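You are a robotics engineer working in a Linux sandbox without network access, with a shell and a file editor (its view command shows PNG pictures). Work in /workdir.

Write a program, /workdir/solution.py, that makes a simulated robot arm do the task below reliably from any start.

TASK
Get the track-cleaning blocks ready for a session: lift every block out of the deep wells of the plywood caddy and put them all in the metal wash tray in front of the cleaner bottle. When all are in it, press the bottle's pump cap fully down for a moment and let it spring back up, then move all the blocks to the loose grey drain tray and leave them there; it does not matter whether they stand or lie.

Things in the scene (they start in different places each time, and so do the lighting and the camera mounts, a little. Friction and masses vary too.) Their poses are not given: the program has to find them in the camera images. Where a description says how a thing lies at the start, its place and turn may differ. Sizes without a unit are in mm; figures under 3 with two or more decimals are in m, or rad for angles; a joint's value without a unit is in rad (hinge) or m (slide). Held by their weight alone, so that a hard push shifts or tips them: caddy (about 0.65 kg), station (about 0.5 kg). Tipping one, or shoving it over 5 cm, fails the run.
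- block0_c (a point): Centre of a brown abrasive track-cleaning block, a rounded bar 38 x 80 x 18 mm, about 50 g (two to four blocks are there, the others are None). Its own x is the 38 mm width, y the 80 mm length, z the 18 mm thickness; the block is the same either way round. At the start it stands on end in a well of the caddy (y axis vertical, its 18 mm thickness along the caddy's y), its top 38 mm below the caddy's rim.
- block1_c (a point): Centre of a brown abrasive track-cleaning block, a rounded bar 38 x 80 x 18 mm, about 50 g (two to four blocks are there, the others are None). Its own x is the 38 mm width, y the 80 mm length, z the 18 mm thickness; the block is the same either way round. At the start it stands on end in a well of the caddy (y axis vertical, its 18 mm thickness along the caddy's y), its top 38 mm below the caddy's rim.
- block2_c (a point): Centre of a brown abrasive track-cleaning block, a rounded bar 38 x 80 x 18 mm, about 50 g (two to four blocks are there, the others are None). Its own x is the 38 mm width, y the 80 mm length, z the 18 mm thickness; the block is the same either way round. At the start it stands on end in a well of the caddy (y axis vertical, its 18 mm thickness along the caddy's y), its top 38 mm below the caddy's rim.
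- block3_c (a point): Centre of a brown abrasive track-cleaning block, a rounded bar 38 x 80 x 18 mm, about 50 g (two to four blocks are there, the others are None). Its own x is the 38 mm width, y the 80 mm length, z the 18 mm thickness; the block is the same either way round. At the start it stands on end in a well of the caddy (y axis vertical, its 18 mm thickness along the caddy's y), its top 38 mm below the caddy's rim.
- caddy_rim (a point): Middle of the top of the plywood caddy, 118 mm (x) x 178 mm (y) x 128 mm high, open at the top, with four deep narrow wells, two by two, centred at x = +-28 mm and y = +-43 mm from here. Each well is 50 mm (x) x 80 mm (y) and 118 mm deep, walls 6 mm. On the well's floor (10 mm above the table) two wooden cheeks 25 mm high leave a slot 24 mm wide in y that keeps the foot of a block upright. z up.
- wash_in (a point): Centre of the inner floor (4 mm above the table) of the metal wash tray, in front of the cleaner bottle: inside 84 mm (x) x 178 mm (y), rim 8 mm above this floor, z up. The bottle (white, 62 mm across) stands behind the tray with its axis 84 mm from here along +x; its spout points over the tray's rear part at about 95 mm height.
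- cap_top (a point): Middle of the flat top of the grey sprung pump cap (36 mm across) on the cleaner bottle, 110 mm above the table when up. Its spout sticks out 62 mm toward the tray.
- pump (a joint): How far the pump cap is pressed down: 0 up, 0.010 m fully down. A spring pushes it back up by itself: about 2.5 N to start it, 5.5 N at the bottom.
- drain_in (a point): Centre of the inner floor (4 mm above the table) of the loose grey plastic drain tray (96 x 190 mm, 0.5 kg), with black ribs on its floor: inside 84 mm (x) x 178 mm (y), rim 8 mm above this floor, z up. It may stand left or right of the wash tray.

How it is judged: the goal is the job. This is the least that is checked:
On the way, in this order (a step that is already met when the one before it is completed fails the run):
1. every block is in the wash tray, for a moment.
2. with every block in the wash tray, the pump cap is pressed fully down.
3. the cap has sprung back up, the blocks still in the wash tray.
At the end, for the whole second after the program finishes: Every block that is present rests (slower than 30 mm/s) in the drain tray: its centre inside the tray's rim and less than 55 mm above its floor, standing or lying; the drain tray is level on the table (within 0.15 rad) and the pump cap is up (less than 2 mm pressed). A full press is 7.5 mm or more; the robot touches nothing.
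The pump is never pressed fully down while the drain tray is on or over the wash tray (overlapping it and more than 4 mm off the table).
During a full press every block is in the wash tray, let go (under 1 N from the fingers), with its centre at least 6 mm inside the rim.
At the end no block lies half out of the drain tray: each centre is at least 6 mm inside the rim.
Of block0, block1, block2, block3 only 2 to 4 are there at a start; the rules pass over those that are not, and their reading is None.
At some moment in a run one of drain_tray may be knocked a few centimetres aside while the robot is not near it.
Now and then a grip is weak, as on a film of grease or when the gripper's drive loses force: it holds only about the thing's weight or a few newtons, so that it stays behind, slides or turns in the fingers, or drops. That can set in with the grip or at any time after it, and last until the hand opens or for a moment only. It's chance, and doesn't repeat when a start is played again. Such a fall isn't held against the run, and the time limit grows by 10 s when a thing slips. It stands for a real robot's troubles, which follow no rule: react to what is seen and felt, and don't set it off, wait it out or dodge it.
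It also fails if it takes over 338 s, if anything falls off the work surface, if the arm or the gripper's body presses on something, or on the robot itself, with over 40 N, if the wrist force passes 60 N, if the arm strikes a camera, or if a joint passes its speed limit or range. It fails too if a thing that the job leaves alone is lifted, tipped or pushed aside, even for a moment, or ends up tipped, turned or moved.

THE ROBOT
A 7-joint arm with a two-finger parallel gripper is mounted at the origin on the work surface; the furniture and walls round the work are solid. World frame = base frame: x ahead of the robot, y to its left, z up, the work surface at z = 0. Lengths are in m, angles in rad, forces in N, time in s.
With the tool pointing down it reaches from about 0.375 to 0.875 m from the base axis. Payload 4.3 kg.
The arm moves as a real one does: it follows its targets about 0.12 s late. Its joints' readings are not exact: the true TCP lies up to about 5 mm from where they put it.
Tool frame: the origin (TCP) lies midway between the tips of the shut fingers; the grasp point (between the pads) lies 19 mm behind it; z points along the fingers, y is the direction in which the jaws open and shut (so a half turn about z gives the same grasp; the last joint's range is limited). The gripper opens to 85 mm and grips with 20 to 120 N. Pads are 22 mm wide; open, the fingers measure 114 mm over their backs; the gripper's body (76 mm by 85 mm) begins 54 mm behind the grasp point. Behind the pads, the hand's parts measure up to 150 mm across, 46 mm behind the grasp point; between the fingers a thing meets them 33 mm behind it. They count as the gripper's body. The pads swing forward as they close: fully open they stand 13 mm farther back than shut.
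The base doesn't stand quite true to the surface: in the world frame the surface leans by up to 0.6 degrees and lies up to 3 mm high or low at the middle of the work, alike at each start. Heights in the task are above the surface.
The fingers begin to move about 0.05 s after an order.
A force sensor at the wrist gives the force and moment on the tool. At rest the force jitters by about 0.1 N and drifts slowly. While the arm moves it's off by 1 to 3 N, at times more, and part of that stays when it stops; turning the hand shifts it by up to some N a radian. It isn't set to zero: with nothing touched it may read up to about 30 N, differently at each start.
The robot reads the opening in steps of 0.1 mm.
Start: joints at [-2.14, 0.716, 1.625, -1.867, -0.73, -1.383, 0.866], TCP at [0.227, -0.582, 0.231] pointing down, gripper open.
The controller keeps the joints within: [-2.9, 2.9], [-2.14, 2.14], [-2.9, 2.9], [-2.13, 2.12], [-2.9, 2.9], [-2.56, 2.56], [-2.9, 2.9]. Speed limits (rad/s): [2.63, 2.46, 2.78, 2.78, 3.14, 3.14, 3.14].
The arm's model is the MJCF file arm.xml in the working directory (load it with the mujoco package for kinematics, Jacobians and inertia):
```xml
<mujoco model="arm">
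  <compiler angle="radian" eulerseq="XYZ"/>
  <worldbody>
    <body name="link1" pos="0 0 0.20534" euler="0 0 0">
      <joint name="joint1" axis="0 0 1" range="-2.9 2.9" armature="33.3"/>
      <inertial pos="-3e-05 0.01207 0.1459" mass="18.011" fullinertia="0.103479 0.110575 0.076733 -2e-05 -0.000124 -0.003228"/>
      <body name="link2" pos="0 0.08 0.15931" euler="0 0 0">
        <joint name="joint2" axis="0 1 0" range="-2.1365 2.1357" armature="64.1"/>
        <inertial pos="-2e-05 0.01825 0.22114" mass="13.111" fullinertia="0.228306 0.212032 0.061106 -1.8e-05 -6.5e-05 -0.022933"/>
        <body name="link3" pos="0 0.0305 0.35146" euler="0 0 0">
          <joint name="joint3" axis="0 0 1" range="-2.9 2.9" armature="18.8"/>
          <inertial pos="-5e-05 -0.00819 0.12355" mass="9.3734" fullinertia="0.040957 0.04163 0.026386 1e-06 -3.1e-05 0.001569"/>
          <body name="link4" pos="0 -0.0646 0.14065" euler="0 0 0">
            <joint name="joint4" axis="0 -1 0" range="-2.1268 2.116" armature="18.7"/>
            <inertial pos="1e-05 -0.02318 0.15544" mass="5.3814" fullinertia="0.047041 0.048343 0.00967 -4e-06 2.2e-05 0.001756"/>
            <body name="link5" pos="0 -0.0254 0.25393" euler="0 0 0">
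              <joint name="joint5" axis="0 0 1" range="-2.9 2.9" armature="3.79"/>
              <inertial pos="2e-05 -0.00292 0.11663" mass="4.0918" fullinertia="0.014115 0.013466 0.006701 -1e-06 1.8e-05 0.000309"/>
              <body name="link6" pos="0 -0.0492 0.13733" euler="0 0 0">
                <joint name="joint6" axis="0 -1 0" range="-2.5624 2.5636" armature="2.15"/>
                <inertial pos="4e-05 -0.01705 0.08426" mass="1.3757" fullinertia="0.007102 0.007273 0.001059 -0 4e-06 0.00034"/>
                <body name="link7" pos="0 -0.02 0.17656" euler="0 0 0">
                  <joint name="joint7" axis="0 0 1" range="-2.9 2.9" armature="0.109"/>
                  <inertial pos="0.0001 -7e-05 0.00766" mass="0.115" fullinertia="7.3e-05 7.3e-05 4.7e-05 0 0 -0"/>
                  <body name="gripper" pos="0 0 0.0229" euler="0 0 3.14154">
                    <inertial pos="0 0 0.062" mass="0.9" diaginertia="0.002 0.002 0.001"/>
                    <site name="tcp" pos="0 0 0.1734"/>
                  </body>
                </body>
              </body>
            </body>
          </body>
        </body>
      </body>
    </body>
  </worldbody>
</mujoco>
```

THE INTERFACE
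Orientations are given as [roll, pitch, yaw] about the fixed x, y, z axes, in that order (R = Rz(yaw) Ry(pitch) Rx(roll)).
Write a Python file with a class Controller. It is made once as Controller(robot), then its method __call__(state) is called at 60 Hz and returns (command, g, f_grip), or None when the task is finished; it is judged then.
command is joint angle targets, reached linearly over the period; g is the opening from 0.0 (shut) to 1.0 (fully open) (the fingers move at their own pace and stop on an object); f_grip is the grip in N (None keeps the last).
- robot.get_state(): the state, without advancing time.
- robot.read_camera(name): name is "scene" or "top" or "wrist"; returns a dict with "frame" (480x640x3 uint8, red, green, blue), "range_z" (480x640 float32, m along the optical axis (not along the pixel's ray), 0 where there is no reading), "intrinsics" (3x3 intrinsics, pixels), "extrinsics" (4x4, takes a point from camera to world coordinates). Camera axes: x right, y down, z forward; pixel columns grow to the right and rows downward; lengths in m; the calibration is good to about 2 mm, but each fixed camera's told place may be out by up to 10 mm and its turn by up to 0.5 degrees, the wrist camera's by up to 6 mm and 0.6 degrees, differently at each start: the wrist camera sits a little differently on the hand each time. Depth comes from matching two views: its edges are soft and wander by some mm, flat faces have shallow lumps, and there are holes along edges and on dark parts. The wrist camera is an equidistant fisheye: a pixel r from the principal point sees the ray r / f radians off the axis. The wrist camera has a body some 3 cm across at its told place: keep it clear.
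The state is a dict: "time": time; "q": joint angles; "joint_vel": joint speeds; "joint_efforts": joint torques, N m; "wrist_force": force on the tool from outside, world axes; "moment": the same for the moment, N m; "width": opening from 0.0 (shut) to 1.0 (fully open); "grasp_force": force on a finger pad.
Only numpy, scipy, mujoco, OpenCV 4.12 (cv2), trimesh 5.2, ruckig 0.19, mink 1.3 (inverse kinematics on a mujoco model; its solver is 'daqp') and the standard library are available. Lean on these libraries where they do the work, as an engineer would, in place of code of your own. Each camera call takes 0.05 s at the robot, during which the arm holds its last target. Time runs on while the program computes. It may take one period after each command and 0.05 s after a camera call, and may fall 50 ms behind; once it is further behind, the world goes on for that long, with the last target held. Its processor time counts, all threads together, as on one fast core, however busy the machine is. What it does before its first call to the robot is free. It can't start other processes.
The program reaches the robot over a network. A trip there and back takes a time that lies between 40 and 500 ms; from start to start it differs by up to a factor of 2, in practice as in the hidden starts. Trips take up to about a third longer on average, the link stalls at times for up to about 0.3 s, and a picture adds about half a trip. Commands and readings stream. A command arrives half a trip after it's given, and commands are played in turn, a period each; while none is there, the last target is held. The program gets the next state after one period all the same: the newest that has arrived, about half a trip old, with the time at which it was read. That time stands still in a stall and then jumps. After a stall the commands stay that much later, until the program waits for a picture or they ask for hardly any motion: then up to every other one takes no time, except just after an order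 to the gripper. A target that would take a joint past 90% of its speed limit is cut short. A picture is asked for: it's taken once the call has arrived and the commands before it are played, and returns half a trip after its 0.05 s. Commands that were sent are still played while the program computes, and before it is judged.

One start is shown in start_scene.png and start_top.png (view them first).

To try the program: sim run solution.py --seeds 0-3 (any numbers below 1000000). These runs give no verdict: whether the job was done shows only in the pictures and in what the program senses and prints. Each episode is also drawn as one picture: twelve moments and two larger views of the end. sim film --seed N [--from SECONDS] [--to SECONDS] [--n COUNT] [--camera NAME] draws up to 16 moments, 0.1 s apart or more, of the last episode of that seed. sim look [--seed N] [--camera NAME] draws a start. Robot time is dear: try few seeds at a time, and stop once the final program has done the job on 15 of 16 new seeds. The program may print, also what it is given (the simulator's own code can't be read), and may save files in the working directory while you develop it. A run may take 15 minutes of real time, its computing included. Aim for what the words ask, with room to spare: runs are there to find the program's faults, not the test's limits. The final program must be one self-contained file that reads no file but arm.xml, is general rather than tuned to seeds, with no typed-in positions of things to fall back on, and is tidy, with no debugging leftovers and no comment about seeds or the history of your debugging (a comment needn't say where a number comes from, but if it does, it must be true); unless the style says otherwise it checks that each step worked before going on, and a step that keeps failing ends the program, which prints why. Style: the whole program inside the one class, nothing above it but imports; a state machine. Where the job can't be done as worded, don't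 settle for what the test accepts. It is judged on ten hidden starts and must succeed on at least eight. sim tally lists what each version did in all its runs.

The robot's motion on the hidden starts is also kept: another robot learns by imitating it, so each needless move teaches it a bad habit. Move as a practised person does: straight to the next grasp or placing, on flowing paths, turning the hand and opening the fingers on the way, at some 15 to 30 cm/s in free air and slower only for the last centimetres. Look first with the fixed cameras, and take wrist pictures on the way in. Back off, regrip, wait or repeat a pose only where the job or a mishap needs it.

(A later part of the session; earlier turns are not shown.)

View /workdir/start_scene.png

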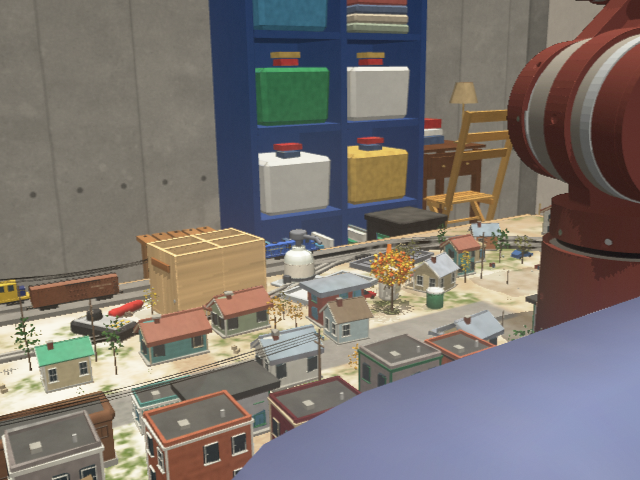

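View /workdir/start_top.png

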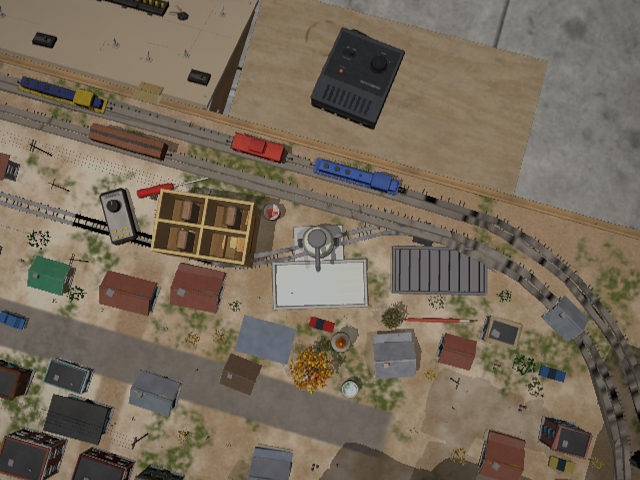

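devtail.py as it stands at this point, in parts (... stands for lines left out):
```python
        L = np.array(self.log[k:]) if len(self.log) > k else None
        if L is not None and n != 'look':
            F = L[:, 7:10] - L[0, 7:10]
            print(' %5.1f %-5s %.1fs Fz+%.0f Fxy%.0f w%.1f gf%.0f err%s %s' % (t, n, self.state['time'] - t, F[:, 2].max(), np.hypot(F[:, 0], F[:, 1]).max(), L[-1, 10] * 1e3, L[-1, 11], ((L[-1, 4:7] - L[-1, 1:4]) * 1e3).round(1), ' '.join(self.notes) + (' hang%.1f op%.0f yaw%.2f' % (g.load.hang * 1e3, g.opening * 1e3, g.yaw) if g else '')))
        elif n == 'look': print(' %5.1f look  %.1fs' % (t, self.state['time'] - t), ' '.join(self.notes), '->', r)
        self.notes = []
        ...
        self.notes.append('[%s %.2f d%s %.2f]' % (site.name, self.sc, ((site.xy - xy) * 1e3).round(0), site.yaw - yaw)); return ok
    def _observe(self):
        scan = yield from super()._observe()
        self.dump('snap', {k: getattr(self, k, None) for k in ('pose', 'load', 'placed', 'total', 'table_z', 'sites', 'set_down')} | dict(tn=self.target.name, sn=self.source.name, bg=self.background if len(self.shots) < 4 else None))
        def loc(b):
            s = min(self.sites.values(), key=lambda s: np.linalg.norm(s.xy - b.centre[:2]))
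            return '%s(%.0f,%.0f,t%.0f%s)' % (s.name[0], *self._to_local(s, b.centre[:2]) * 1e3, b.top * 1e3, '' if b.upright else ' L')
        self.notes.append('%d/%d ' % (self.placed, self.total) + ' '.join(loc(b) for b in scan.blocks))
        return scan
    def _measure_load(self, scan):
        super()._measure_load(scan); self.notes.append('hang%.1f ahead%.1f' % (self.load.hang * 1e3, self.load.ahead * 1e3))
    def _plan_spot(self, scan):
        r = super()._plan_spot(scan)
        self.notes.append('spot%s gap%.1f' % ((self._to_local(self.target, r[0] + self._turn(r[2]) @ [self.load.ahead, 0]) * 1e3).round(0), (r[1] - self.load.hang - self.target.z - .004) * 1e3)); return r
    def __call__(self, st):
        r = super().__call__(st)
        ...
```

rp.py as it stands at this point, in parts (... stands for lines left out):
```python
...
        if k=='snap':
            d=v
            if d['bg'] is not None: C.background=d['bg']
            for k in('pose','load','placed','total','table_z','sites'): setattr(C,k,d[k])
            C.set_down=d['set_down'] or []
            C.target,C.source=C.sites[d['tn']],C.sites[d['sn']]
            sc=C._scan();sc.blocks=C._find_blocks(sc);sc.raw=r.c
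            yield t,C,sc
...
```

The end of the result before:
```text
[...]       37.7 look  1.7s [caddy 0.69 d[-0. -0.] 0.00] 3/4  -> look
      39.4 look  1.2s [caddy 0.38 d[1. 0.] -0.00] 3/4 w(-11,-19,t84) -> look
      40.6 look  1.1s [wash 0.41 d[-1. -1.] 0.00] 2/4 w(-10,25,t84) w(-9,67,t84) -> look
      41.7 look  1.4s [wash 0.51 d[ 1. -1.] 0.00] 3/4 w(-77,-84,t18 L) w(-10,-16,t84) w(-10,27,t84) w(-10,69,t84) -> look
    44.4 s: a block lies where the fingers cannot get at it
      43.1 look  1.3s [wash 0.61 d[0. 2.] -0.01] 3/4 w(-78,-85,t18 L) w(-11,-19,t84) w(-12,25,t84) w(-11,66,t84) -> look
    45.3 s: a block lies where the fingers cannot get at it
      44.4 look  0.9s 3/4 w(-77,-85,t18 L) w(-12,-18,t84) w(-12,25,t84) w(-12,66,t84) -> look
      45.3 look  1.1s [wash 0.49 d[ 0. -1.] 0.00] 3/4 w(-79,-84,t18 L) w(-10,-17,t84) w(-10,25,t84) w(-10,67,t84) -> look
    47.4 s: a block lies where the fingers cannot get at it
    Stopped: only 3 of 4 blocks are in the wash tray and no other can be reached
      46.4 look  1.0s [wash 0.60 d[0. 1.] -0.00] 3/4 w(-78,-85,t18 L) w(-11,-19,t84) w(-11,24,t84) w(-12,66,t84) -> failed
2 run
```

```bash
cd /workdir; python rp.py 26395 22.4 31.8 34.9; mv a.png b.png; python rp.py 50559 22.8 27.3 36; python -c "
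import cv2,numpy as np
cv2.imwrite('a.png',np.vstack([cv2.imread('b.png')[:948],cv2.imread('a.png')[:948]]))"
```

View /workdir/a.png

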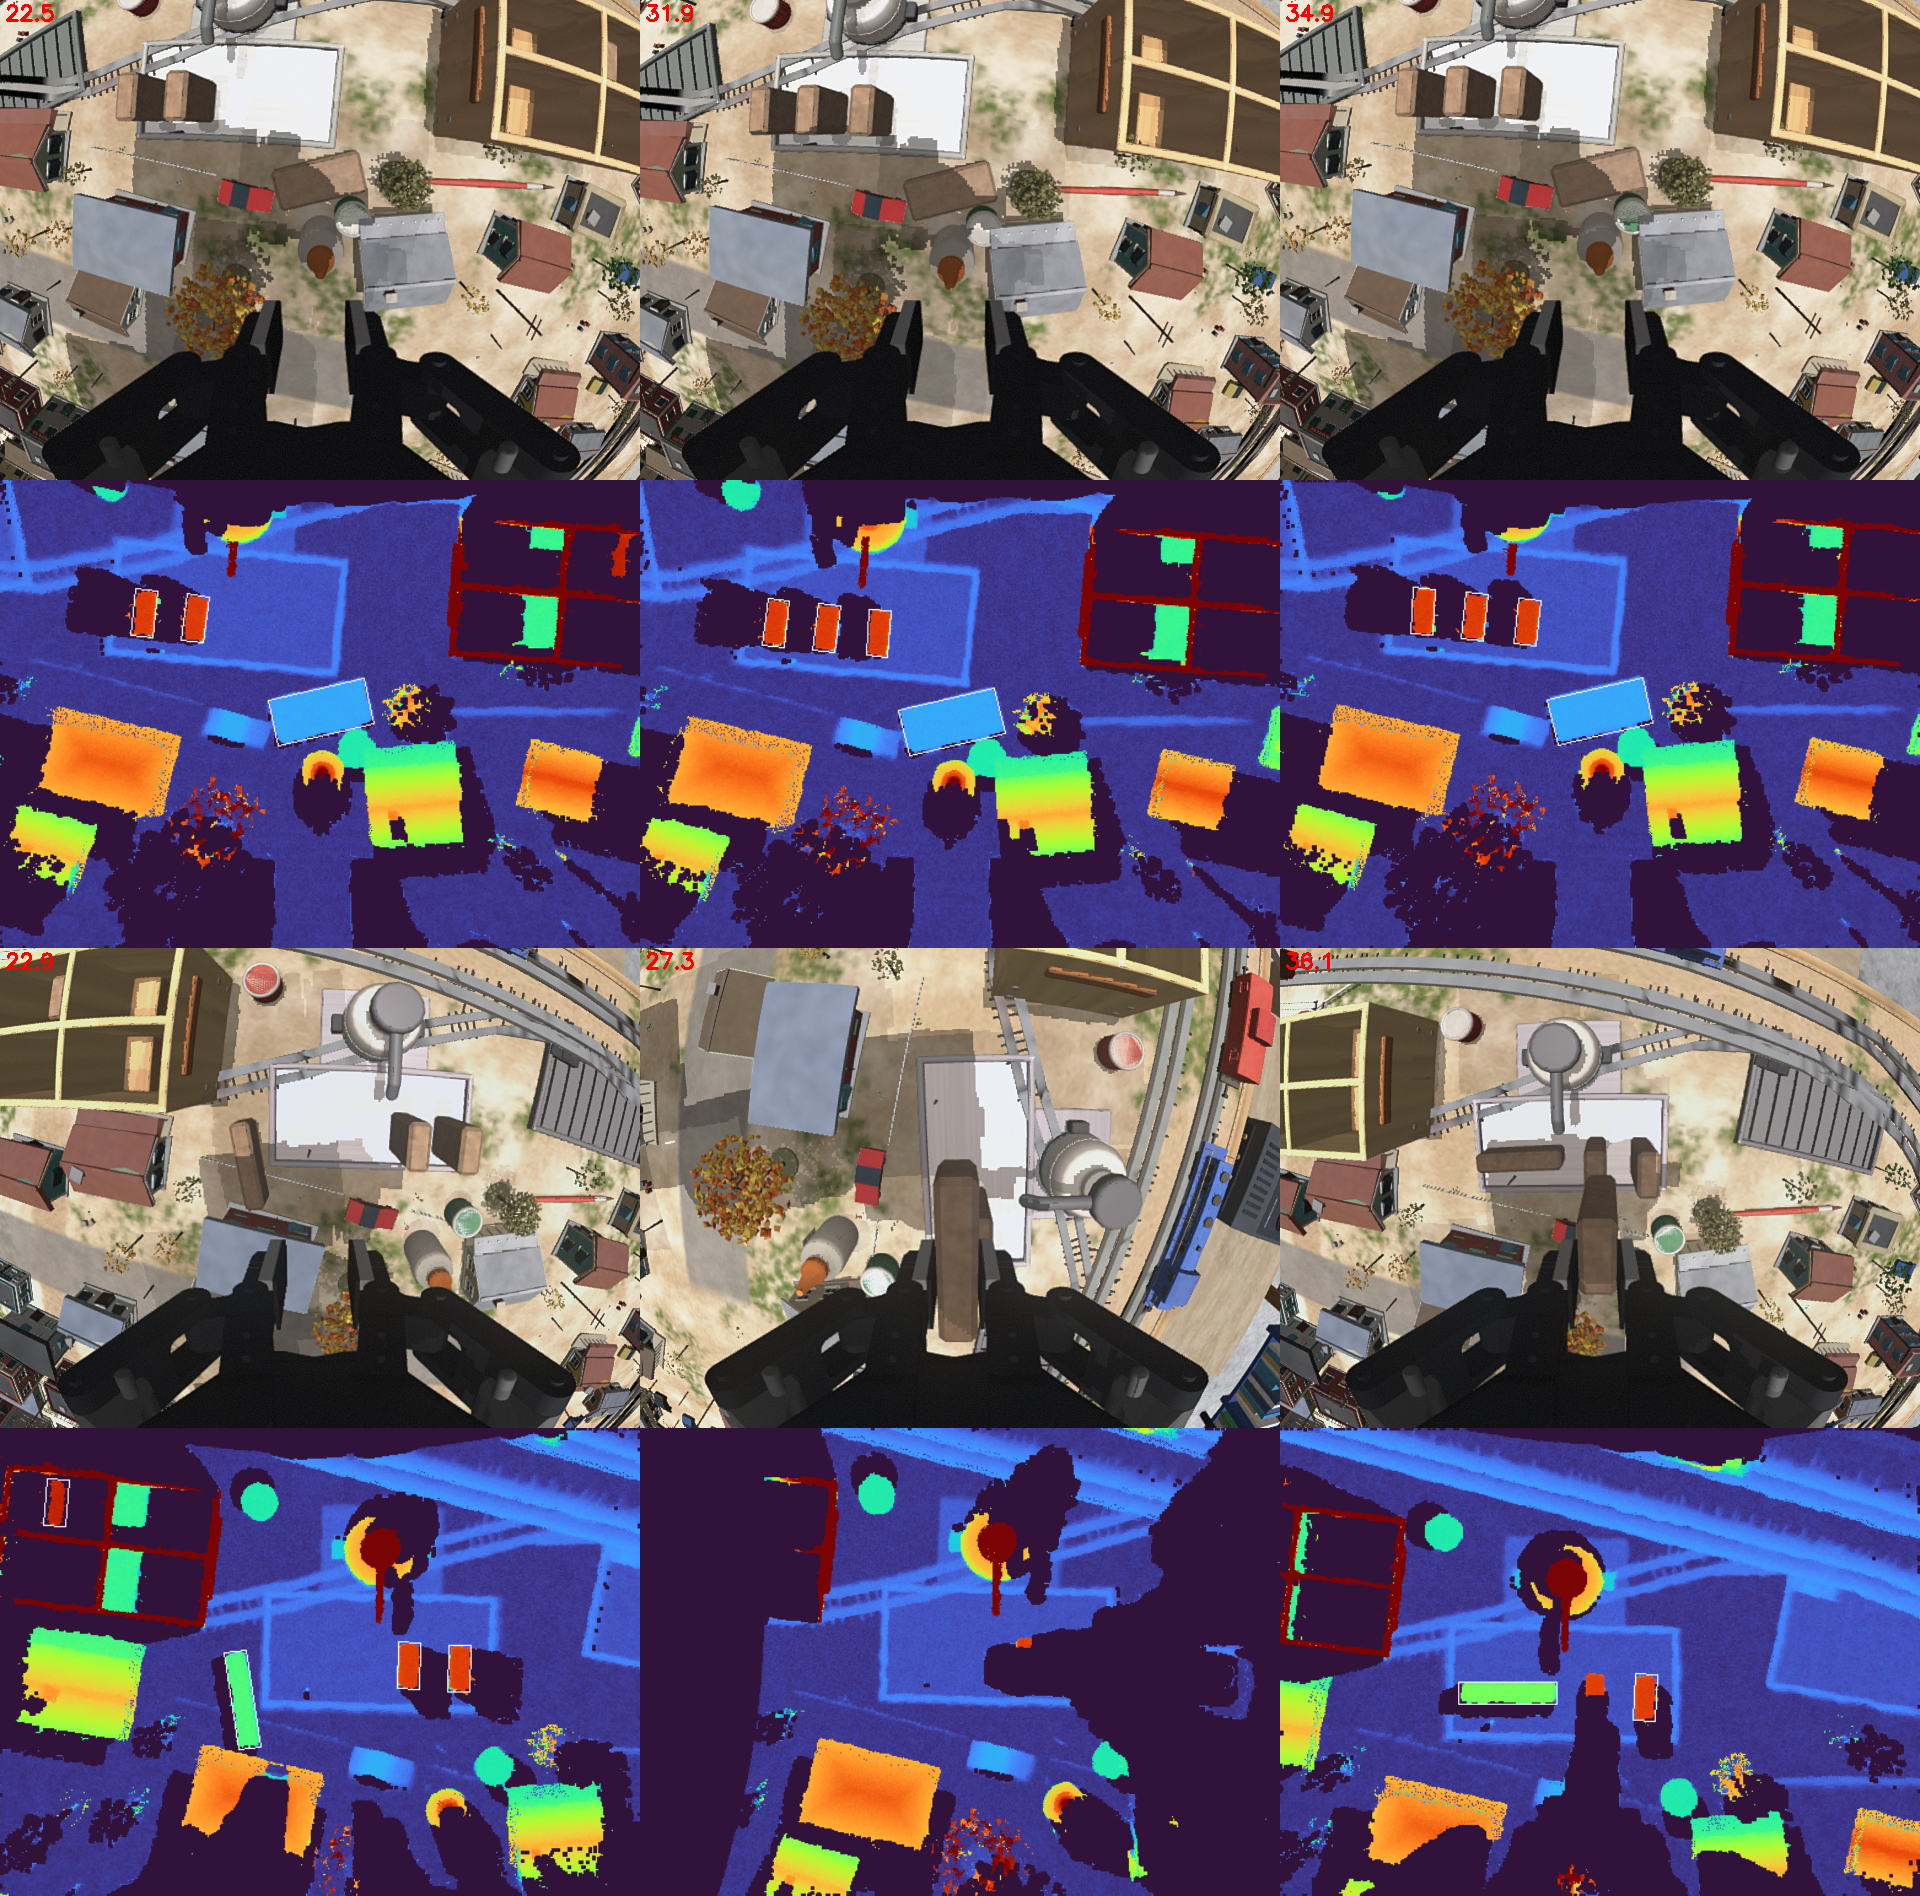

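```bash
cd /workdir; python - <<'E'
s=open('solution.py').read()
def rep(a,b):
    global s
    assert s.count(a)==1,a
    s=s.replace(a,b)
def sec(a,b,new):
    global s
    i=s.index(a);j=s.index(b,i);s=s[:i]+new+s[j:]
rep('''The hand always points down; its pose is (x, y, z, yaw, elbow),
    where elbow is the angle of joint 3. A "site" is the caddy or a tray: a place, a turn and
    the table's height there. Heights are above the table unless they are called z.''','''The hand's pose is (x, y, z, yaw, lean, elbow): lean tips it from
    pointing down, about the jaw axis, and elbow is the angle of joint 3. A "site" is the caddy or
    a tray: a place, a turn and the table's z there. Heights are above the table unless called z.''')
rep('rot[0, 0]), self.state["q"][2]]','rot[0, 0]), 0.0, self.state["q"][2]]')
rep("from_rpy_radians(np.pi, 0.0, pose[3])","from_rpy_radians(np.pi, pose[4], pose[3])")
rep("np.full(7, pose[4])","np.full(7, pose[5])")
rep("def _via(xy, z, yaw, speed, blend=0.0):","def _via(xy, z, turn, speed, blend=0.0):")
rep("np.r_[xy, z, yaw, 0.0], speed","np.r_[xy, z, turn, 0.0], speed")
rep("np.array([1, 1, 1, self.TURN_ARM, self.TURN_ARM])","np.repeat([1, self.TURN_ARM], 3)")
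rep("one radian of yaw or elbow","one radian of yaw, lean or elbow")
rep("def _travel(self, xy, z, yaw, opening=None, watch=None):","def _travel(self, xy, z, yaw, opening=None, watch=None, lean=0.0):")
rep("        here = self.pose\n","        here, turn = self.pose, np.array([yaw, lean])\n")
rep("abs(yaw - here[3]) > 0.05","np.abs(turn - here[3:5]).max() > 0.05")
rep("clear + 0.02, here[3],","clear + 0.02, here[3:5],")
rep("self._via(xy, over, yaw,","self._via(xy, over, turn,")
rep("self._via(xy, z, yaw, self.NEAR","self._via(xy, z, turn, self.NEAR")
rep("z, self.pose[3], 0.1)","z, self.pose[3:5], 0.1)")
rep("bottom - 0.0008, wash.yaw, 0.004)], lambda: push() > 8)","bottom - 0.0008, self.pose[3:5], 0.004)],\n                              lambda: push() > 8)")
rep("grasp.opening, self._bumped)","grasp.opening, self._bumped,\n                                       grasp.lean)")
sec("        self.total = self.placed = 0","        self.grasps = []  #",'''        self.total = 0  # how many blocks there are
        self.blocks = []  # the blocks whose places are known, without the one in the hand
        self.epoch = 0  # goes up whenever blocks may have moved
        self.view = None  # where to look from next, if that is settled
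        self.search = []  # views still to try for a missing block
''')
sec("    def _look(self):","    def _pick(self):",'''    def _look(self):
        """Looks from the next view, then plans grasps, or ends the transfer if it is complete."""
        view, self.view = self.view or self._next_view(), None
        xy, height, yaw = view
        yield from self._travel(xy, self.table_z + height, yaw, self.WELL_OPENING)
        scan = yield from self._observe()
        if not self.sites["caddy"].seen:
            return self._retry_look("the caddy is not where the top camera saw it", view)
        if not self._cap_is_up(scan):
            return self._retry_look("the pump cap has not sprung back", view)
        self.blocks = [b for b in self.blocks if b.seen == self.epoch or not self._well_seen(b)
                       or self._in_tray(b, self.target)]
        placed = sum(b.seen == self.epoch for b in self._placed())
        if placed >= self.total:
            return self._end_transfer()

        solid, self.grasps = self._obstacles(scan), []
        for block in self._strays():
            if not self._well_seen(block) or (self.grasps and not block.upright):
                break
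            if grasp := self._plan_grasp(scan, solid, block):
                self.grasps.append(grasp)
            elif not self.grasps:
                self.blocked.append(block.centre)
        if self.grasps:
            return "pick"
        if len(self.blocks) >= self.total and self.blocked and not self._strays():
            return self._give_up("a block lies where the fingers cannot get at it")
        if self._strays() or self.search:
            return "look"
        if len(self._placed()) == len(self.blocks) and self._bulk(scan) > self.total - 0.4:
            return self._end_transfer()
        return self._give_up(f"only {placed} of {self.total} blocks are in the "
                             f"{self.target.name} tray and no other can be found or reached")

''')
rep("        self.search = []  # views still to try for a missing block\n","        self.search = []  # views still to try for a missing block\n        self.blocked = []  # centres of blocks for which there is no grasp at present\n")
rep('''        self.load = grasp.load
''','''        self.load = grasp.load
        self.blocks = [b for b in self.blocks if np.linalg.norm(b.centre - grasp.centre) > 0.016]
''')
rep('''        spot, yaws = self._preferred_spot()
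        yaw = min(yaws, key=lambda angle: abs(angle - self.pose[3]))
''','''        spot, yaws = self._preferred_spot()
        yaw = min(yaws, key=yaws.get)
''')
rep("xy, z, yaw = self._plan_spot(scan)","xy, z, yaw, block = self._plan_spot(scan)")
sec("        self.load = None\n        self.placed += 1","    def _press(",'''        self.load = None
        self.blocks.append(block)
        self._new_epoch()
        return "pick" if self.grasps else "look"

''')
rep('''        self.views = [self._site_view(wash)] + self._search_views()
        return "look" if self._note_mishap("the pump cap did not go fully down") else "failed"
''','''        self._new_epoch()
        return self._retry_look("the pump cap did not go fully down", self._site_view(wash))
''')
sec("    def _begin_transfer","    def _end_transfer",'''    def _begin_transfer(self, source, target):
        self.source, self.target = self.sites[source], self.sites[target]
        self._new_epoch()
        self.view = self._site_view(self.source)

    def _new_epoch(self):
        """Blocks may have moved: they count again only once they are seen again."""
        self.epoch += 1
        self.blocked = []
        start, way = self.source.xy, self.target.xy - self.source.xy
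        stops = [(0.5, -0.03), (0.0, -0.03), (-0.4, -0.03), (0.1, 0.08), (0.7, 0.08),
                 (1.4, -0.03), (0.6, -0.11)]
        sweep = [(start + share * way + [ahead, 0], 0.23, 0.0) for share, ahead in stops]
        self.search = [self._site_view(self.target), *sweep, self._view_of(self.target.xy)]

''')
rep("        self.views.insert(0, view)\n","        self.view = view\n")
rep("        self.grasps, self.views = [], self._search_views()\n","        self.grasps = []\n        self._new_epoch()\n")
rep('''    def _site_view(self, site):''','''    def _next_view(self):
        """Over the next block to fetch; if there is none, over the target, then all around."""
        strays = self._strays()
        return self._view_of(strays[0].centre[:2]) if strays else self.search.pop(0)

    def _site_view(self, site):''')
sec("    def _search_views","    # ------------------------------------------------------------------ planning","")
rep('''    def _well_seen(''','''    def _placed(self):
        return [block for block in self.blocks if self._in_tray(block, self.target)]

    def _strays(self):
        """Blocks still to fetch: the highest first, and of those the nearest to the target."""
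        strays = [b for b in self.blocks if not self._in_tray(b, self.target)
                  and all(np.linalg.norm(b.centre - centre) > 0.016 for centre in self.blocked)]
        return sorted(strays, key=lambda b: (-round(b.top / 0.03),
                                             np.linalg.norm(b.centre[:2] - self.target.xy)))

    def _well_seen(''')
rep('''        for block in scan.blocks:
            if block.upright:
''','''        for block in self.blocks:
            if block.upright or not block.found:
''')
# keep painted blocks above the painted wells
sec('        for block in self.blocks:\n            if block.upright or','        self._paint(scan, known, self._outline(self.sites["wash"], [0.031','')
rep('''        return np.maximum(solid, known)
''','''        for block in sorted(self.blocks, key=lambda b: b.top):
            if block.upright or not block.found:
                self._paint(scan, known, self._footprint(block, -0.001), block.top)
        return np.maximum(solid, known)
''')
sec("    def _hand_floor","    def _well_grasp",'''    def _hand_floor(self, scan, solid, xy, yaw, opening, lean=0.0):
        """The lowest fingertip height at which the hand clears all obstacles, for each xy."""
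        jaw = opening / 2
        # slices of one half of the hand: half its thickness, its span in y, heights above the tips
        parts = [(0.011, jaw, jaw + 0.008, [0.0, 0.02]), (0.008, jaw + 0.008, jaw + 0.0145, [0.005]),
                 (0.020, 0.0, jaw + 0.020, [0.036]), (0.015, jaw + 0.020, jaw + 0.033, [0.043]),
                 (0.015, 0.044, 0.057, [0.058]), (0.015, 0.057, 0.068, [0.075]),
                 (0.038, 0.0, 0.043, [0.073, 0.10, 0.13])]
        slices = [(self._patch(-half, half, y0, y1) * [1, side], rise) for half, y0, y1, rises in parts
                  for rise in (rises if lean else rises[:1]) for side in (-1, 1)]
        slices.append((self._patch(0.06, 0.10, -0.02, 0.02, 0.01), 0.125))  # wrist camera
        points = np.vstack([np.c_[patch, np.full(len(patch), rise)] for patch, rise in slices])
        points[:, ::2] = points[:, ::2] @ self._turn(lean)
        under = self._sample(scan, solid, xy[:, None] + points[:, :2] @ self._turn(yaw).T)
        return (under - points[:, 2]).max(axis=1)

    def _plan_grasp(self, scan, solid, block):
        """The best collision-free grasp on a block, or None. Takes the block out of `solid`."""
        local = self._to_local(self.sites["caddy"], block.centre[:2])
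        if block.upright and block.top < 0.097 and np.all(np.abs(local) < [0.053, 0.083]):
            return self._well_grasp(scan, block)
        without = solid.copy()
        self._paint(scan, without, self._footprint(block, 0.002), self.TRAY_FLOOR)
        grown = cv2.dilate(without, np.ones((5, 5), np.uint8))
        for leans in ([0.0], [-0.25, 0.25], [-0.5, 0.5]):
            options = [o for lean in leans for o in self._grasp_options(scan, grown, block, lean)]
            if options:
                solid[:] = without
                return min(options, key=lambda option: option.cost)
        return None

    def _grasp_options(self, scan, solid, block, lean):
        """The best place to grip along the block, for each way of turning and opening the hand."""
        down, normal, face = self._upper_face(block)
        middle = face[:2] if block.upright else block.centre[:2]
        for across in {0, 1, 2} - {down}:
            size, length = self.BLOCK[across], self.BLOCK[3 - across - down]
            axis = block.axes[:, across]
            shifts = np.arange(-4, 5) / 4 * max(length / 2 - 0.011, 0.0)
            for yaw in np.arctan2(axis[1], axis[0]) + np.pi * np.arange(-1.5, 2):
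                ahead = self._turn(yaw)[:, 0]
                wrist_straight = np.hypot(*middle) < 0.58 and lean * ahead @ middle < -0.15
                if abs(yaw) > self.MAX_YAW or wrist_straight:
                    continue
                xy = middle + np.outer(shifts, ahead)
                top = face[2] - (xy - face[:2]) @ normal[:2] / normal[2]
                for slack in (0.010, 0.006):
                    opening = min(size + slack + abs(axis[2]) * 0.015, self.OPENING)
                    floor = self._hand_floor(scan, solid, xy, yaw, opening, lean) + 0.002
                    depth = np.minimum(top - floor, self.GRIP_DEPTH)
                    cost = (-3 * depth - 2 * (opening - size) + 0.4 * np.abs(shifts) + 0.3 * size
                            + 0.05 * abs(axis[2]) + 0.006 * abs(yaw - self.pose[3]))
                    cost[depth < 0.004] = np.inf
                    i = int(np.argmin(cost))
                    if np.isfinite(cost[i]):
                        tips = top[i] - depth[i]
                        hang = tips - block.bottom + abs(lean) * (length / 2 + abs(shifts[i]))
                        yield SimpleNamespace(
                            xy=xy[i], z=scan.plane @ np.r_[xy[i], 1] + tips, yaw=yaw, lean=lean,
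                            opening=opening, cost=cost[i], centre=block.centre,
                            load=self._new_load(across, down, -shifts[i], hang))

''')
rep("top = block.centre + block.axes[:, 1] * np.sign(block.axes[2, 1]) * self.BLOCK[1] / 2\n        local = self._to_local(caddy, top[:2])","local = self._to_local(caddy, self._upper_face(block)[2][:2])")
sec("        load = self._new_load(self.BLOCK[2]","    def _measure_load",'''        return SimpleNamespace(xy=xy, z=scan.plane @ np.r_[(xy + caddy.xy) / 2, 1] + tips,
                               yaw=caddy.yaw, lean=0.0, opening=self.WELL_OPENING, centre=block.centre,
                               load=self._new_load(2, 1, 0.0, tips - self.WELL_FLOOR))

    def _new_load(self, across, down, ahead, hang):
        """A held block: which of its axes lie across the jaws and down, and where its foot is."""
        order = [3 - across - down, across, down]
        length, size, height = self.BLOCK[order]
        return SimpleNamespace(order=order, length=length, size=size, height=height,
                               ahead=ahead, hang=hang, upright=down == 1)

''')
rep("tcp[2] - 0.005) < 0.03)","tcp[2]) < 0.034)")
sec("    def _preferred_spot","    def _bulk",'''    def _preferred_spot(self):
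        """Where in the target tray the load should go, and the hand's yaws with their costs.

        Standing blocks fill a row from the far end, so that none is carried over another;
        a lying one goes lengthwise into the near end.
        """
        tray, load = self.target, self.load
        near = np.sign(self._to_local(tray, self.source.xy)[1])
        x = -0.011 if tray.name == "wash" else 0.0  # clear of the spout
        if load.upright:
            standing = sum(block.upright for block in self._placed())
            y, square = min(self.PITCH * standing - 0.017 * self.total, 0.068), load.size < load.length
        else:
            y, square = 0.044, load.size > load.length
        yaws = {}
        for turn in np.pi / 6 * np.arange(-4, 5):
            askew = abs(np.sin(turn) if square else np.cos(turn))
            if abs(tray.yaw + turn) < self.MAX_YAW:
                yaws[tray.yaw + turn] = 0.07 * np.sqrt(askew) + 0.012 * abs(tray.yaw + turn - self.pose[3])
        return np.array([x, near * y]), yaws

    def _plan_spot(self, scan):
        """The hand's pose for letting go at the best free place, and the block as it will be there."""
        tray, load = self.target, self.load
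        wish, yaws = self._preferred_spot()
        spots = wish + np.mgrid[-7:8, -36:37].reshape(2, -1).T * [0.005, 0.004]
        spots = spots[np.all(np.abs(spots) < [0.028 if load.upright else 0.022, 0.075], axis=1)]
        grown = cv2.dilate(self._obstacles(scan), np.ones((5, 5), np.uint8))
        foot = self._patch(-load.length / 2, load.length / 2, -load.size / 2, load.size / 2)
        centres = self._to_world(tray, spots)
        detour = np.linalg.norm((spots - wish) * [2, 1], axis=1)
        fall_cost = 30 if load.upright else 4
        best, least = None, np.inf
        for yaw in sorted(yaws, key=yaws.get):
            turn = self._turn(yaw)
            support = self._sample(scan, grown, centres[:, None] + foot @ turn.T).max(axis=1)
            cost = yaws[yaw] + detour + fall_cost * (support - self.TRAY_FLOOR)
            for batch in np.array_split(np.argsort(cost), len(cost) // 40):
                if cost[batch[0]] >= least:
                    break
                xy = centres[batch] - turn @ [load.ahead, 0]
                rest = support[batch] + load.hang
                tips = np.maximum(rest, self._hand_floor(scan, grown, xy, yaw, load.size + 0.008))
                total = cost[batch] + 3 * fall_cost * (tips - rest)
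                i = int(np.argmin(total))
                if total[i] < least:
                    best, least = (xy[i], tips[i], yaw, batch[i], support[batch[i]]), total[i]
        xy, tips, yaw, index, support = best
        axes = np.zeros((3, 3))
        axes[:, load.order] = linalg.block_diag(self._turn(yaw), 1)
        block = self._new_block(np.r_[centres[index], support + load.height / 2], axes)
        gap = self.SET_DOWN_GAP if load.upright else 2 * self.SET_DOWN_GAP
        return xy, scan.plane @ np.r_[xy, 1] + tips + gap, yaw, block

''')
sec("        scan.blocks = self._find_blocks(scan)","    def _scan(",'''        found = self._find_blocks(scan)
        if first:
            in_wells = sum(np.linalg.norm(b.centre[:2] - caddy.xy) < 0.07 for b in found)
            self.total = max(self.total, in_wells)
        self._track_blocks(scan, found)
        return scan

''')
rep("and the count of blocks.","and the blocks.")
rep('''    def _find_blocks(''','''    def _new_block(self, centre, axes):
        rise = np.abs(axes[2]) @ self.BLOCK / 2
        return SimpleNamespace(centre=centre, axes=axes, top=centre[2] + rise, bottom=centre[2] - rise,
                               upright=abs(axes[2, 1]) > 0.96, found=True, seen=self.epoch)

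    def _upper_face(self, block):
        """The block's most nearly vertical axis, and the normal and centre of its face on top."""
        down = int(np.argmax(np.abs(block.axes[2])))
        normal = block.axes[:, down] * np.sign(block.axes[2, down])
        return down, normal, block.centre + normal * self.BLOCK[down] / 2

    def _track_blocks(self, scan, found):
        """Takes the blocks just found, and keeps those known before unless they are seen to be gone."""
        kept = []
        for block in self.blocks:
            if any(np.linalg.norm(block.centre - other.centre) < 0.017 for other in found):
                continue
            down, _, middle = self._upper_face(block)
            sides = np.delete(block.axes * self.BLOCK, down, axis=1)
            face = middle + self._patch(-0.35, 0.35, -0.35, 0.35, 0.1) @ sides.T
            heights = self._sample(scan, scan.height, face[:, :2])
            if np.mean((heights > -0.02) & (heights < face[:, 2] - 0.008)) < 0.25:
                block.found = False
                if np.mean(heights > face[:, 2] - 0.004) > 0.4:
                    block.seen = self.epoch
                kept.append(block)
        room = self.total - len(found) - (self.load is not None)
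        self.blocks = found + sorted(kept, key=lambda block: -block.seen)[:max(room, 0)]

    def _find_blocks(''')
sec("                rise = np.abs(axes[2]) @ self.BLOCK / 2\n                if centre","        return None\n",'''                block = self._new_block(centre, axes)
                if block.bottom > -0.008:
                    return block
''')
rep('''        box, hole = np.ones((3, 3), np.uint8), height == -1
''','''        box, hole = np.ones((3, 3), np.uint8), height == -1
''')
rep('''        return SimpleNamespace(height=height, colour''','''        height[[0, -1]] = height[:, [0, -1]] = -1  # what lies off the grid is unknown
        return SimpleNamespace(height=height, colour''')
rep('"""Heights above the table on a grid (rows along x, columns along y), with colours."""','"""Heights above the table on a grid (rows along x; -1 where unknown), with colours."""')
open('solution.py','w').write(s)

s=open('devtail.py').read()
s=s.replace("(self.placed, self.total)","(len(self._placed()), self.total)").replace("for b in scan.blocks)","for b in self.blocks)").replace("'' if b.upright else ' L')","('' if b.upright else ' L') + ('' if b.found else '~' if b.seen == self.epoch else '?'))")
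s=s.replace("'placed', 'total', 'table_z', 'sites', 'set_down'","'blocks', 'epoch', 'total', 'table_z', 'sites'").replace("yaw%.2f' % (g.load.hang * 1e3, g.opening * 1e3, g.yaw)","yaw%.2f lean%.2f' % (g.load.hang * 1e3, g.opening * 1e3, g.yaw, g.lean)")
s=s.replace("gap%.1f' % (","gap%.1f yaw%.2f' % (").replace("- .004) * 1e3)); return r","- .004) * 1e3, r[2] - self.target.yaw)); return r")
open('devtail.py','w').write(s)
s=open('rp.py').read()
s=s.replace("for k in('pose','load','placed','total','table_z','sites'): setattr(C,k,d[k])","for k in('pose','load','blocks','epoch','total','table_z','sites'):\n                if k in d: setattr(C,k,d[k])").replace("            C.set_down=d['set_down'] or []\n","")
open('rp.py','w').write(s)
E
cat > v.py <<'E'
from rp import *
import time
for t,C,sc in load(26395):
    if 22<t<23 or 31<t<35:
        C.blocks=sc.blocks
        for b in sc.blocks:
            if not b.upright:
                t0=time.time();print(t,C._plan_grasp(sc,C._obstacles(sc),b),time.time()-t0)
E
python v.py; sh mk.sh "[(3,88),(7,80)]"; sim run dev.py --seeds 4,7 | grep -v drawn | cut -c1-230
```

```text
22.4583 namespace(xy=array([ 0.4837, -0.1125]), z=np.float64(0.012305491807872491), yaw=np.float64(0.22540353953920556), lean=0.25, opening=0.085, cost=np.float64(0.0032666168801112607), centre=array([ 0.4759, -0.1142,  0.009 ]), load=namespace(order=[0, 1, 2], length=np.float64(0.038), size=np.float64(0.08), height=np.float64(0.018), ahead=np.float64(-0.008), hang=np.float64(0.019654731880958676), upright=False)) 0.09698176383972168
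31.9333 None 0.18689966201782227
33.9667 namespace(xy=array([ 0.4834, -0.1123]), z=np.float64(0.012294662266504483), yaw=np.float64(0.23361620519328552), lean=0.25, opening=0.085, cost=np.float64(-1.323437113868336e-05), centre=array([ 0.4756, -0.1141,  0.0091]), load=namespace(order=[0, 1, 2], length=np.float64(0.038), size=np.float64(0.08), height=np.float64(0.018), ahead=np.float64(-0.008), hang=np.float64(0.018545022799233868), upright=False)) 0.1086273193359375
34.9417 None 0.15321087837219238
seed 4: ran (89.21 s, 0.12 s of it while the program computed)
  peaks (forces smoothed over 0.04 s; joint_speed as a share of its limit): {'wrist_N': 15.11, 'joint_speed': 0.56}
  printed:
    id 50559
       0.0 look  4.2s [caddy 0.72 d[ 4. -3.] 0.01] 0/4 c(-28,-41,t90) c(-29,43,t90) c(34,-42,t90) c(28,42,t90) -> pick
       4.2 pick  2.1s Fz+2 Fxy4 w17.5 gf6 err[ 0.3 -1.   0.3]  hang75.5 op27 yaw-0.12 lean0.00
       6.3 carry 2.1s Fz+3 Fxy4 w16.9 gf23 err[ 1.  15.5  0.5] 
       8.3 place 2.0s Fz+3 Fxy3 w21.7 gf0 err[0.1 0.5 0.2] [wash 0.60 d[-2.  2.] 0.00] 0/4 c(-29,43,t90~) c(34,-42,t90~) c(28,42,t90~) hang75.9 ahead1.0 spot[-11. -68.] gap1.2 yaw0.00
      10.3 pick  2.9s Fz+3 Fxy3 w17.5 gf7 err[-0.4  0.1 -0. ]  hang75.3 op27 yaw-0.12 lean0.00
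      13.2 carry 2.0s Fz+0 Fxy5 w16.9 gf23 err[ 4.1 12.6  1.4] 
      15.3 place 2.0s Fz+1 Fxy3 w20.5 gf0 err[0.3 0.3 0.2] [wash 0.53 d[-0. -0.] 0.00] 1/4 w(-10,-67,t84) c(-29,43,t90?) c(28,42,t90?) hang75.3 ahead-0.6 spot[-11. -26.] gap1.4 yaw0.00
      17.3 pick  3.1s Fz+2 Fxy3 w17.5 gf6 err[-0.   0.3  0.2]  hang74.8 op27 yaw-0.12 lean0.00
    22.4 s: the block slipped from the fingers
      20.4 carry 2.0s Fz+2 Fxy3 w7.8 gf0 err[ 7.  33.3  2.3] 
      22.4 look  0.5s [wash 0.52 d[ 0. -1.] -0.00] 2/4 w(-48,118,t38 L) w(-11,-65,t84) w(-10,-25,t84) c(28,42,t90~) -> look
      22.9 look  1.5s [caddy 0.65 d[1. 0.] -0.00] 2/4 c(28,42,t90) w(-48,118,t38 L~) w(-11,-65,t84~) w(-10,-25,t84~) -> pick
      24.4 pick  1.9s Fz+2 Fxy4 w17.5 gf6 err[0.1 0.1 0.4]  hang75.1 op27 yaw-0.12 lean0.00
      26.3 carry 2.2s Fz+0 Fxy4 w16.9 gf23 err[2.7 9.8 1.4] 
      28.5 place 2.0s Fz+2 Fxy3 w22.9 gf0 err[-0.1 -0.1  0.2] [wash 0.48 d[-0.  0.] -0.00] 2/4 w(-47,116,t38 L) w(-10,-66,t84) w(-10,-25,t84) hang76.1 ahead-0.4 spot[-11.  16.] gap1.5 yaw0.00
      30.5 look  1.2s [wash 0.53 d[ 0. -1.] 0.00] 3/4 w(-47,117,t38 L) w(-11,-65,t84) w(-12,-25,t84) w(-11,16,t84) -> pick
      31.7 pick  2.4s Fz+0 Fxy3 w26.6 gf0 err[0.1 0.2 0.3]  hang24.0 op28 yaw0.21 lean0.00
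    35.0 s: the block slipped from the fingers
      34.1 carry 0.9s Fz+0 Fxy3 w0.4 gf0 err[ -6.1   3.8 -98.5] 
      35.0 look  0.7s 3/4 w(-49,119,t38 L) w(-12,-65,t84) w(-11,-25,t84) w(-11,17,t84) -> pick
      35.6 pick  2.5s Fz+4 Fxy4 w19.7 gf0 err[-0.1  0.1 -0.2]  hang24.0 op28 yaw0.21 lean0.00
      38.2 carry 2.0s Fz+0 Fxy14 w17.3 gf20 err[-4.9 13.5  5.2] 
      40.1 place 2.2s Fz+3 Fxy3 w22.1 gf0 err[ 0.2 -0.2  0.3] [wash 0.48 d[-0. -1.] -0.00] 3/4 w(-11,-64,t84~) w(-11,-24,t84~) w(-11,18,t84~) hang23.9 ahead3.5 spot[-11.  72.] gap10.4 yaw1.57
    44.2 s: all 4 blocks are in the wash tray
      42.4 look  1.9s [wash 0.42 d[0. 1.] -0.00] 4/4 w(-10,-66,t84) w(-10,-25,t84) w(-10,16,t84) w(-12,68,t53 L) -> press
      44.2 press 2.5s Fz+8 Fxy4 w0.0 gf3 err[ 0.1 -0.5  0.6] 
      46.7 look  1.2s [wash 0.44 d[0. 1.] 0.00] 0/4 w(-11,-67,t84) w(-10,-26,t84) w(-10,15,t84) w(-11,71,t53 L) -> pick
      47.9 pick  2.0s Fz+2 Fxy5 w19.7 gf0 err[0.5 0.3 0.3]  hang66.0 op28 yaw-0.04 lean0.00
    51.8 s: the block slipped from the fingers
      49.9 carry 1.9s Fz+1 Fxy3 w2.8 gf0 err[-2.  42.5  5.4] 
      51.8 look  0.6s [drain 0.48 d[5. 1.] 0.01] 0/4 d(74,-26,t33 L) w(-10,-26,t84~) w(-10,15,t84?) w(-11,71,t53 L?) -> look
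      52.4 look  1.5s [wash 0.51 d[-0.  0.] -0.00] 0/4 w(-10,-26,t84) w(-10,15,t84) w(-12,71,t53 L) d(74,-26,t33 L~) -> pick
      53.9 pick  2.0s Fz+2 Fxy3 w18.4 gf0 err[ 0.2 -0.4  0.4]  hang66.0 op28 yaw0.01 lean0.00
      55.9 carry 2.2s Fz+0 Fxy3 w17.3 gf23 err[-2.6 56.3  6.3] 
      58.1 place 2.3s Fz+1 Fxy5 w22.0 gf0 err[0.2 0.2 0.2] [drain 0.40 d[ 0. -0.] -0.00] 0/4 d(74,-27,t33 L) w(-10,15,t84~) w(-12,71,t53 L~) hang66.5 ahead-1.3 spot[ -0. -68.] gap0.9 yaw0.00
      60.4 pick  3.3s Fz+2 Fxy4 w19.7 gf0 err[0.1 0.3 0.3]  hang66.0 op28 yaw-0.02 lean0.00
      63.6 carry 2.2s Fz+1 Fxy5 w17.3 gf22 err[-2.3 18.6  2.9] 
      65.8 place 2.0s Fz+2 Fxy2 w22.0 gf0 err[0.2 0.2 0.2] [drain 0.35 d[ 0. -0.] 0.00] 1/4 d(0,-67,t84) d(74,-27,t33 L) w(-12,71,t53 L?) hang66.7 ahead-0.7 spot[  0. -26.] gap1.2 yaw0.00
      67.8 look  2.1s [wash 0.62 d[ 0. -1.] -0.00] 2/4 w(-12,68,t53 L) d(0,-67,t84?) d(74,-27,t33 L?) d(0,-26,t84?) -> pick
      69.9 pick  3.1s Fz+2 Fxy4 w18.7 gf0 err[ 0.2 -0.3  0.3]  hang29.7 op28 yaw1.55 lean0.00
      73.1 carry 2.3s Fz+3 Fxy4 w17.3 gf24 err[-8.1 73.8  7. ] 
      75.3 place 2.4s Fz+4 Fxy3 w22.0 gf0 err[-0.2 -0.1  0.2] [drain 0.40 d[-0. -2.] 0.00] 2/4 d(73,-25,t33 L) d(0,-64,t84?) d(-0,-24,t84?) hang28.3 ahead2.3 spot[-0. 44.] gap2.4 yaw1.57
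      77.7 look  1.8s [drain 0.29 d[-0.  2.] -0.00] 3/4 d(1,-25,t84) d(-1,41,t42 L) d(74,-27,t33 L) d(0,-66,t84~) -> pick
      79.5 pick  2.6s Fz+3 Fxy3 w38.9 gf1 err[-0.   0.4  0.1]  hang15.8 op50 yaw-0.84 lean0.00
      82.1 carry 1.8s Fz+0 Fxy5 w37.7 gf20 err[  6.3 -15.6   6. ] 
      83.9 place 2.0s Fz+3 Fxy3 w40.1 gf0 err[0.3 0.2 0.2] [drain 0.33 d[ -2. -21.] 0.00] 3/4 d(-1,-42,t84) d(-1,-3,t84) d(-2,53,t42 L) hang14.0 ahead8.2 spot[ 0. 52.] gap40.6 yaw-1.57
    87.7 s: all 4 blocks are in the drain tray
      85.9 look  1.8s [drain 0.30 d[ 2. 22.] 0.00] 4/4 d(1,-66,t84) d(1,-25,t84) d(2,31,t60 L) d(0,31,t42 L~) -> done
seed 7: ran (76.43 s, 0.07 s of it while the program computed)
  peaks (forces smoothed over 0.04 s; joint_speed as a share of its limit): {'wrist_N': 21.98, 'joint_speed': 0.56}
  printed:
    id 26395
       0.0 look  2.6s [caddy 0.69 d[-6.  2.] -0.00] 0/4 c(-32,-42,t90) c(-29,43,t90) c(32,-41,t90) c(28,42,t90) -> pick
       2.6 pick  1.9s Fz+3 Fxy4 w17.5 gf6 err[0.1 0.3 0.1]  hang74.9 op27 yaw-0.08 lean0.00
       4.6 carry 2.2s Fz+2 Fxy3 w17.1 gf23 err[-3. -6.  2.] 
       6.8 place 1.9s Fz+2 Fxy3 w22.9 gf0 err[ 0.1 -0.2  0.3] [wash 0.59 d[-2. -1.] -0.00] 0/4 c(-32,-42,t90~) c(32,-41,t90~) c(28,42,t90~) hang74.8 ahead3.1 spot[-11.  68.] gap1.3 yaw0.00
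       8.7 pick  3.2s Fz+3 Fxy3 w17.5 gf6 err[0.2 0.3 0.2]  hang75.3 op27 yaw-0.08 lean0.00
      11.9 carry 2.1s Fz+0 Fxy4 w16.9 gf23 err[  1.  -22.7   1.2] 
      14.0 place 1.9s Fz+4 Fxy3 w21.7 gf0 err[-0.2 -0.8 -0. ] [wash 0.53 d[-0.  1.] 0.00] 1/4 w(-10,66,t84) c(-32,-42,t90?) c(32,-41,t90?) hang75.3 ahead0.1 spot[-11.  26.] gap1.4 yaw0.00
      15.9 pick  3.1s Fz+3 Fxy3 w19.9 gf0 err[ 0.1 -0.   0.3]  hang75.2 op27 yaw-0.08 lean0.00
    21.1 s: the block slipped from the fingers
      19.1 carry 2.0s Fz+0 Fxy3 w0.3 gf0 err[ -4.6 -33.2   1.3] 
      21.1 look  0.6s [wash 0.53 d[-0.  0.] 0.00] 2/4 w(-72,-87,t29 L) w(-11,25,t84) w(-10,66,t84) c(32,-41,t90?) -> look
      21.7 look  1.5s [caddy 0.69 d[0. 0.] -0.00] 2/4 w(-68,-92,t31 L) c(31,-42,t90) w(-11,25,t84~) w(-10,66,t84~) -> pick
      23.1 pick  1.9s Fz+7 Fxy4 w17.5 gf7 err[0.9 1.1 0.5]  hang75.1 op27 yaw-0.08 lean0.00
      25.1 carry 2.2s Fz+2 Fxy4 w17.1 gf23 err[-2.  -7.7  0.4] 
      27.3 place 1.9s Fz+3 Fxy3 w22.9 gf0 err[0.1 0.3 0.2] [wash 0.48 d[-0. -0.] -0.01] 2/4 w(-71,-88,t29 L) w(-11,24,t84) w(-10,67,t84) hang75.1 ahead-1.2 spot[-11. -16.] gap1.5 yaw0.00
      29.2 look  1.2s [wash 0.60 d[0. 1.] 0.00] 3/4 w(-71,-88,t29 L) w(-11,-18,t84) w(-12,24,t84) w(-11,67,t84) -> pick
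    32.1 s: the hand met something on the way to a block
      30.4 pick  1.7s Fz+18 Fxy15 w85.0 gf4 err[-0.9 -0.2 -7.4]  hang16.0 op85 yaw0.24 lean0.25
      32.1 look  1.2s [wash 0.60 d[-0.  0.] -0.00] 3/4 w(-72,-88,t29 L) w(-12,-18,t84) w(-12,24,t84) w(-11,67,t84) -> pick
      33.4 pick  2.2s Fz+4 Fxy6 w80.6 gf1 err[ 0.  -0.4  0.3]  hang16.6 op85 yaw0.23 lean0.25
      35.5 carry 1.4s Fz+0 Fxy3 w78.8 gf25 err[-4.1 -5.7  5. ] 
      37.0 place 2.9s Fz+14 Fxy3 w81.1 gf0 err[ 1.1  0.2 -0.5] [wash 0.49 d[ 0. -1.] -0.00] 3/4 w(-11,-17,t85) w(-11,25,t84) w(-10,66,t84) hang10.0 ahead3.8 spot[-11. -48.] gap10.9 yaw1.57
    41.8 s: all 4 blocks are in the wash tray
      39.9 look  1.9s [wash 0.42 d[-0.  0.] -0.00] 4/4 w(-11,-52,t31 L) w(-11,-17,t84) w(-10,24,t84) w(-10,66,t84) -> press
      41.8 press 2.2s Fz+8 Fxy4 w0.0 gf4 err[0.2 0.5 0.7] 
      44.0 look  1.2s [wash 0.43 d[-0. -1.] -0.00] 0/4 w(-10,-53,t31 L) w(-10,-17,t84) w(-11,25,t84) w(-10,67,t84) -> pick
      45.2 pick  1.8s Fz+3 Fxy3 w19.7 gf0 err[ 0.2 -0.   0.3]  hang66.0 op28 yaw-0.09 lean0.00
      47.0 carry 2.0s Fz+0 Fxy4 w17.3 gf22 err[ -4.6 -13.5   0.8] 
      49.1 place 2.1s Fz+3 Fxy3 w22.1 gf0 err[-0.   0.   0.3] [drain 0.48 d[-47.  10.] -0.01] 0/4 w(-10,-53,t31 L~) w(-10,-17,t84~) w(-11,25,t84~) hang66.5 ahead-0.7 spot[ 0. 68.] gap1.1 yaw0.00
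      51.1 pick  3.0s Fz+5 Fxy4 w18.4 gf0 err[ 0.  -0.1  0.3]  hang66.0 op28 yaw-0.09 lean0.00
    56.1 s: the block slipped from the fingers
      54.2 carry 1.9s Fz+0 Fxy5 w10.3 gf0 err[-11.1 -53.    5.4] 
      56.1 look  0.7s [drain 0.47 d[0. 1.] -0.00] 2/4 d(-2,66,t84) d(-1,-19,t22 L) w(-10,-17,t84~) w(-10,-53,t31 L?) -> look
      56.8 look  1.7s [wash 0.56 d[-0.  1.] -0.00] 2/4 w(-11,-52,t31 L) w(-10,-17,t84) d(-2,66,t84~) d(-1,-19,t22 L~) -> pick
      58.4 pick  1.8s Fz+3 Fxy4 w18.4 gf0 err[0.2 0.1 0.3]  hang66.0 op28 yaw-0.09 lean0.00
      60.3 carry 2.2s Fz+1 Fxy4 w17.3 gf23 err[ -7.3 -39.9   5.9] 
      62.5 place 2.1s Fz+13 Fxy3 w20.9 gf0 err[-0.1 -0.1 -1.8] [drain 0.42 d[ 0. -0.] 0.00] 2/4 d(0,67,t84) d(-0,-18,t22 L) w(-11,-52,t31 L~) hang66.0 ahead-1.2 spot[-20.  26.] gap1.6 yaw0.00
      64.5 look  2.0s [wash 0.59 d[-0. -0.] 0.00] 3/4 w(-11,-52,t31 L) d(0,67,t84?) d(-0,-18,t22 L?) d(-20,26,t84?) -> pick
      66.6 pick  2.1s Fz+4 Fxy3 w38.5 gf0 err[0.3 0.4 0.2]  hang9.6 op48 yaw-0.10 lean0.00
      68.7 carry 2.4s Fz+0 Fxy4 w37.3 gf21 err[-2.1 -5.9  2.9] 
      71.1 place 1.9s Fz+3 Fxy3 w40.8 gf0 err[0.3 0.1 0.4] [drain 0.29 d[2. 1.] -0.01] 3/4 d(-2,-19,t22 L~) d(-3,66,t84?) d(-22,25,t84?) hang9.2 ahead8.8 spot[  0. -44.] gap20.4 yaw-1.57
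    74.9 s: all 4 blocks are in the drain tray
      73.1 look  1.9s [drain 0.39 d[-2. -1.] 0.01] 4/4 d(-19,24,t84) d(-0,66,t84) d(2,-43,t40 L) d(0,-19,t22 L~) -> done
2 run
```

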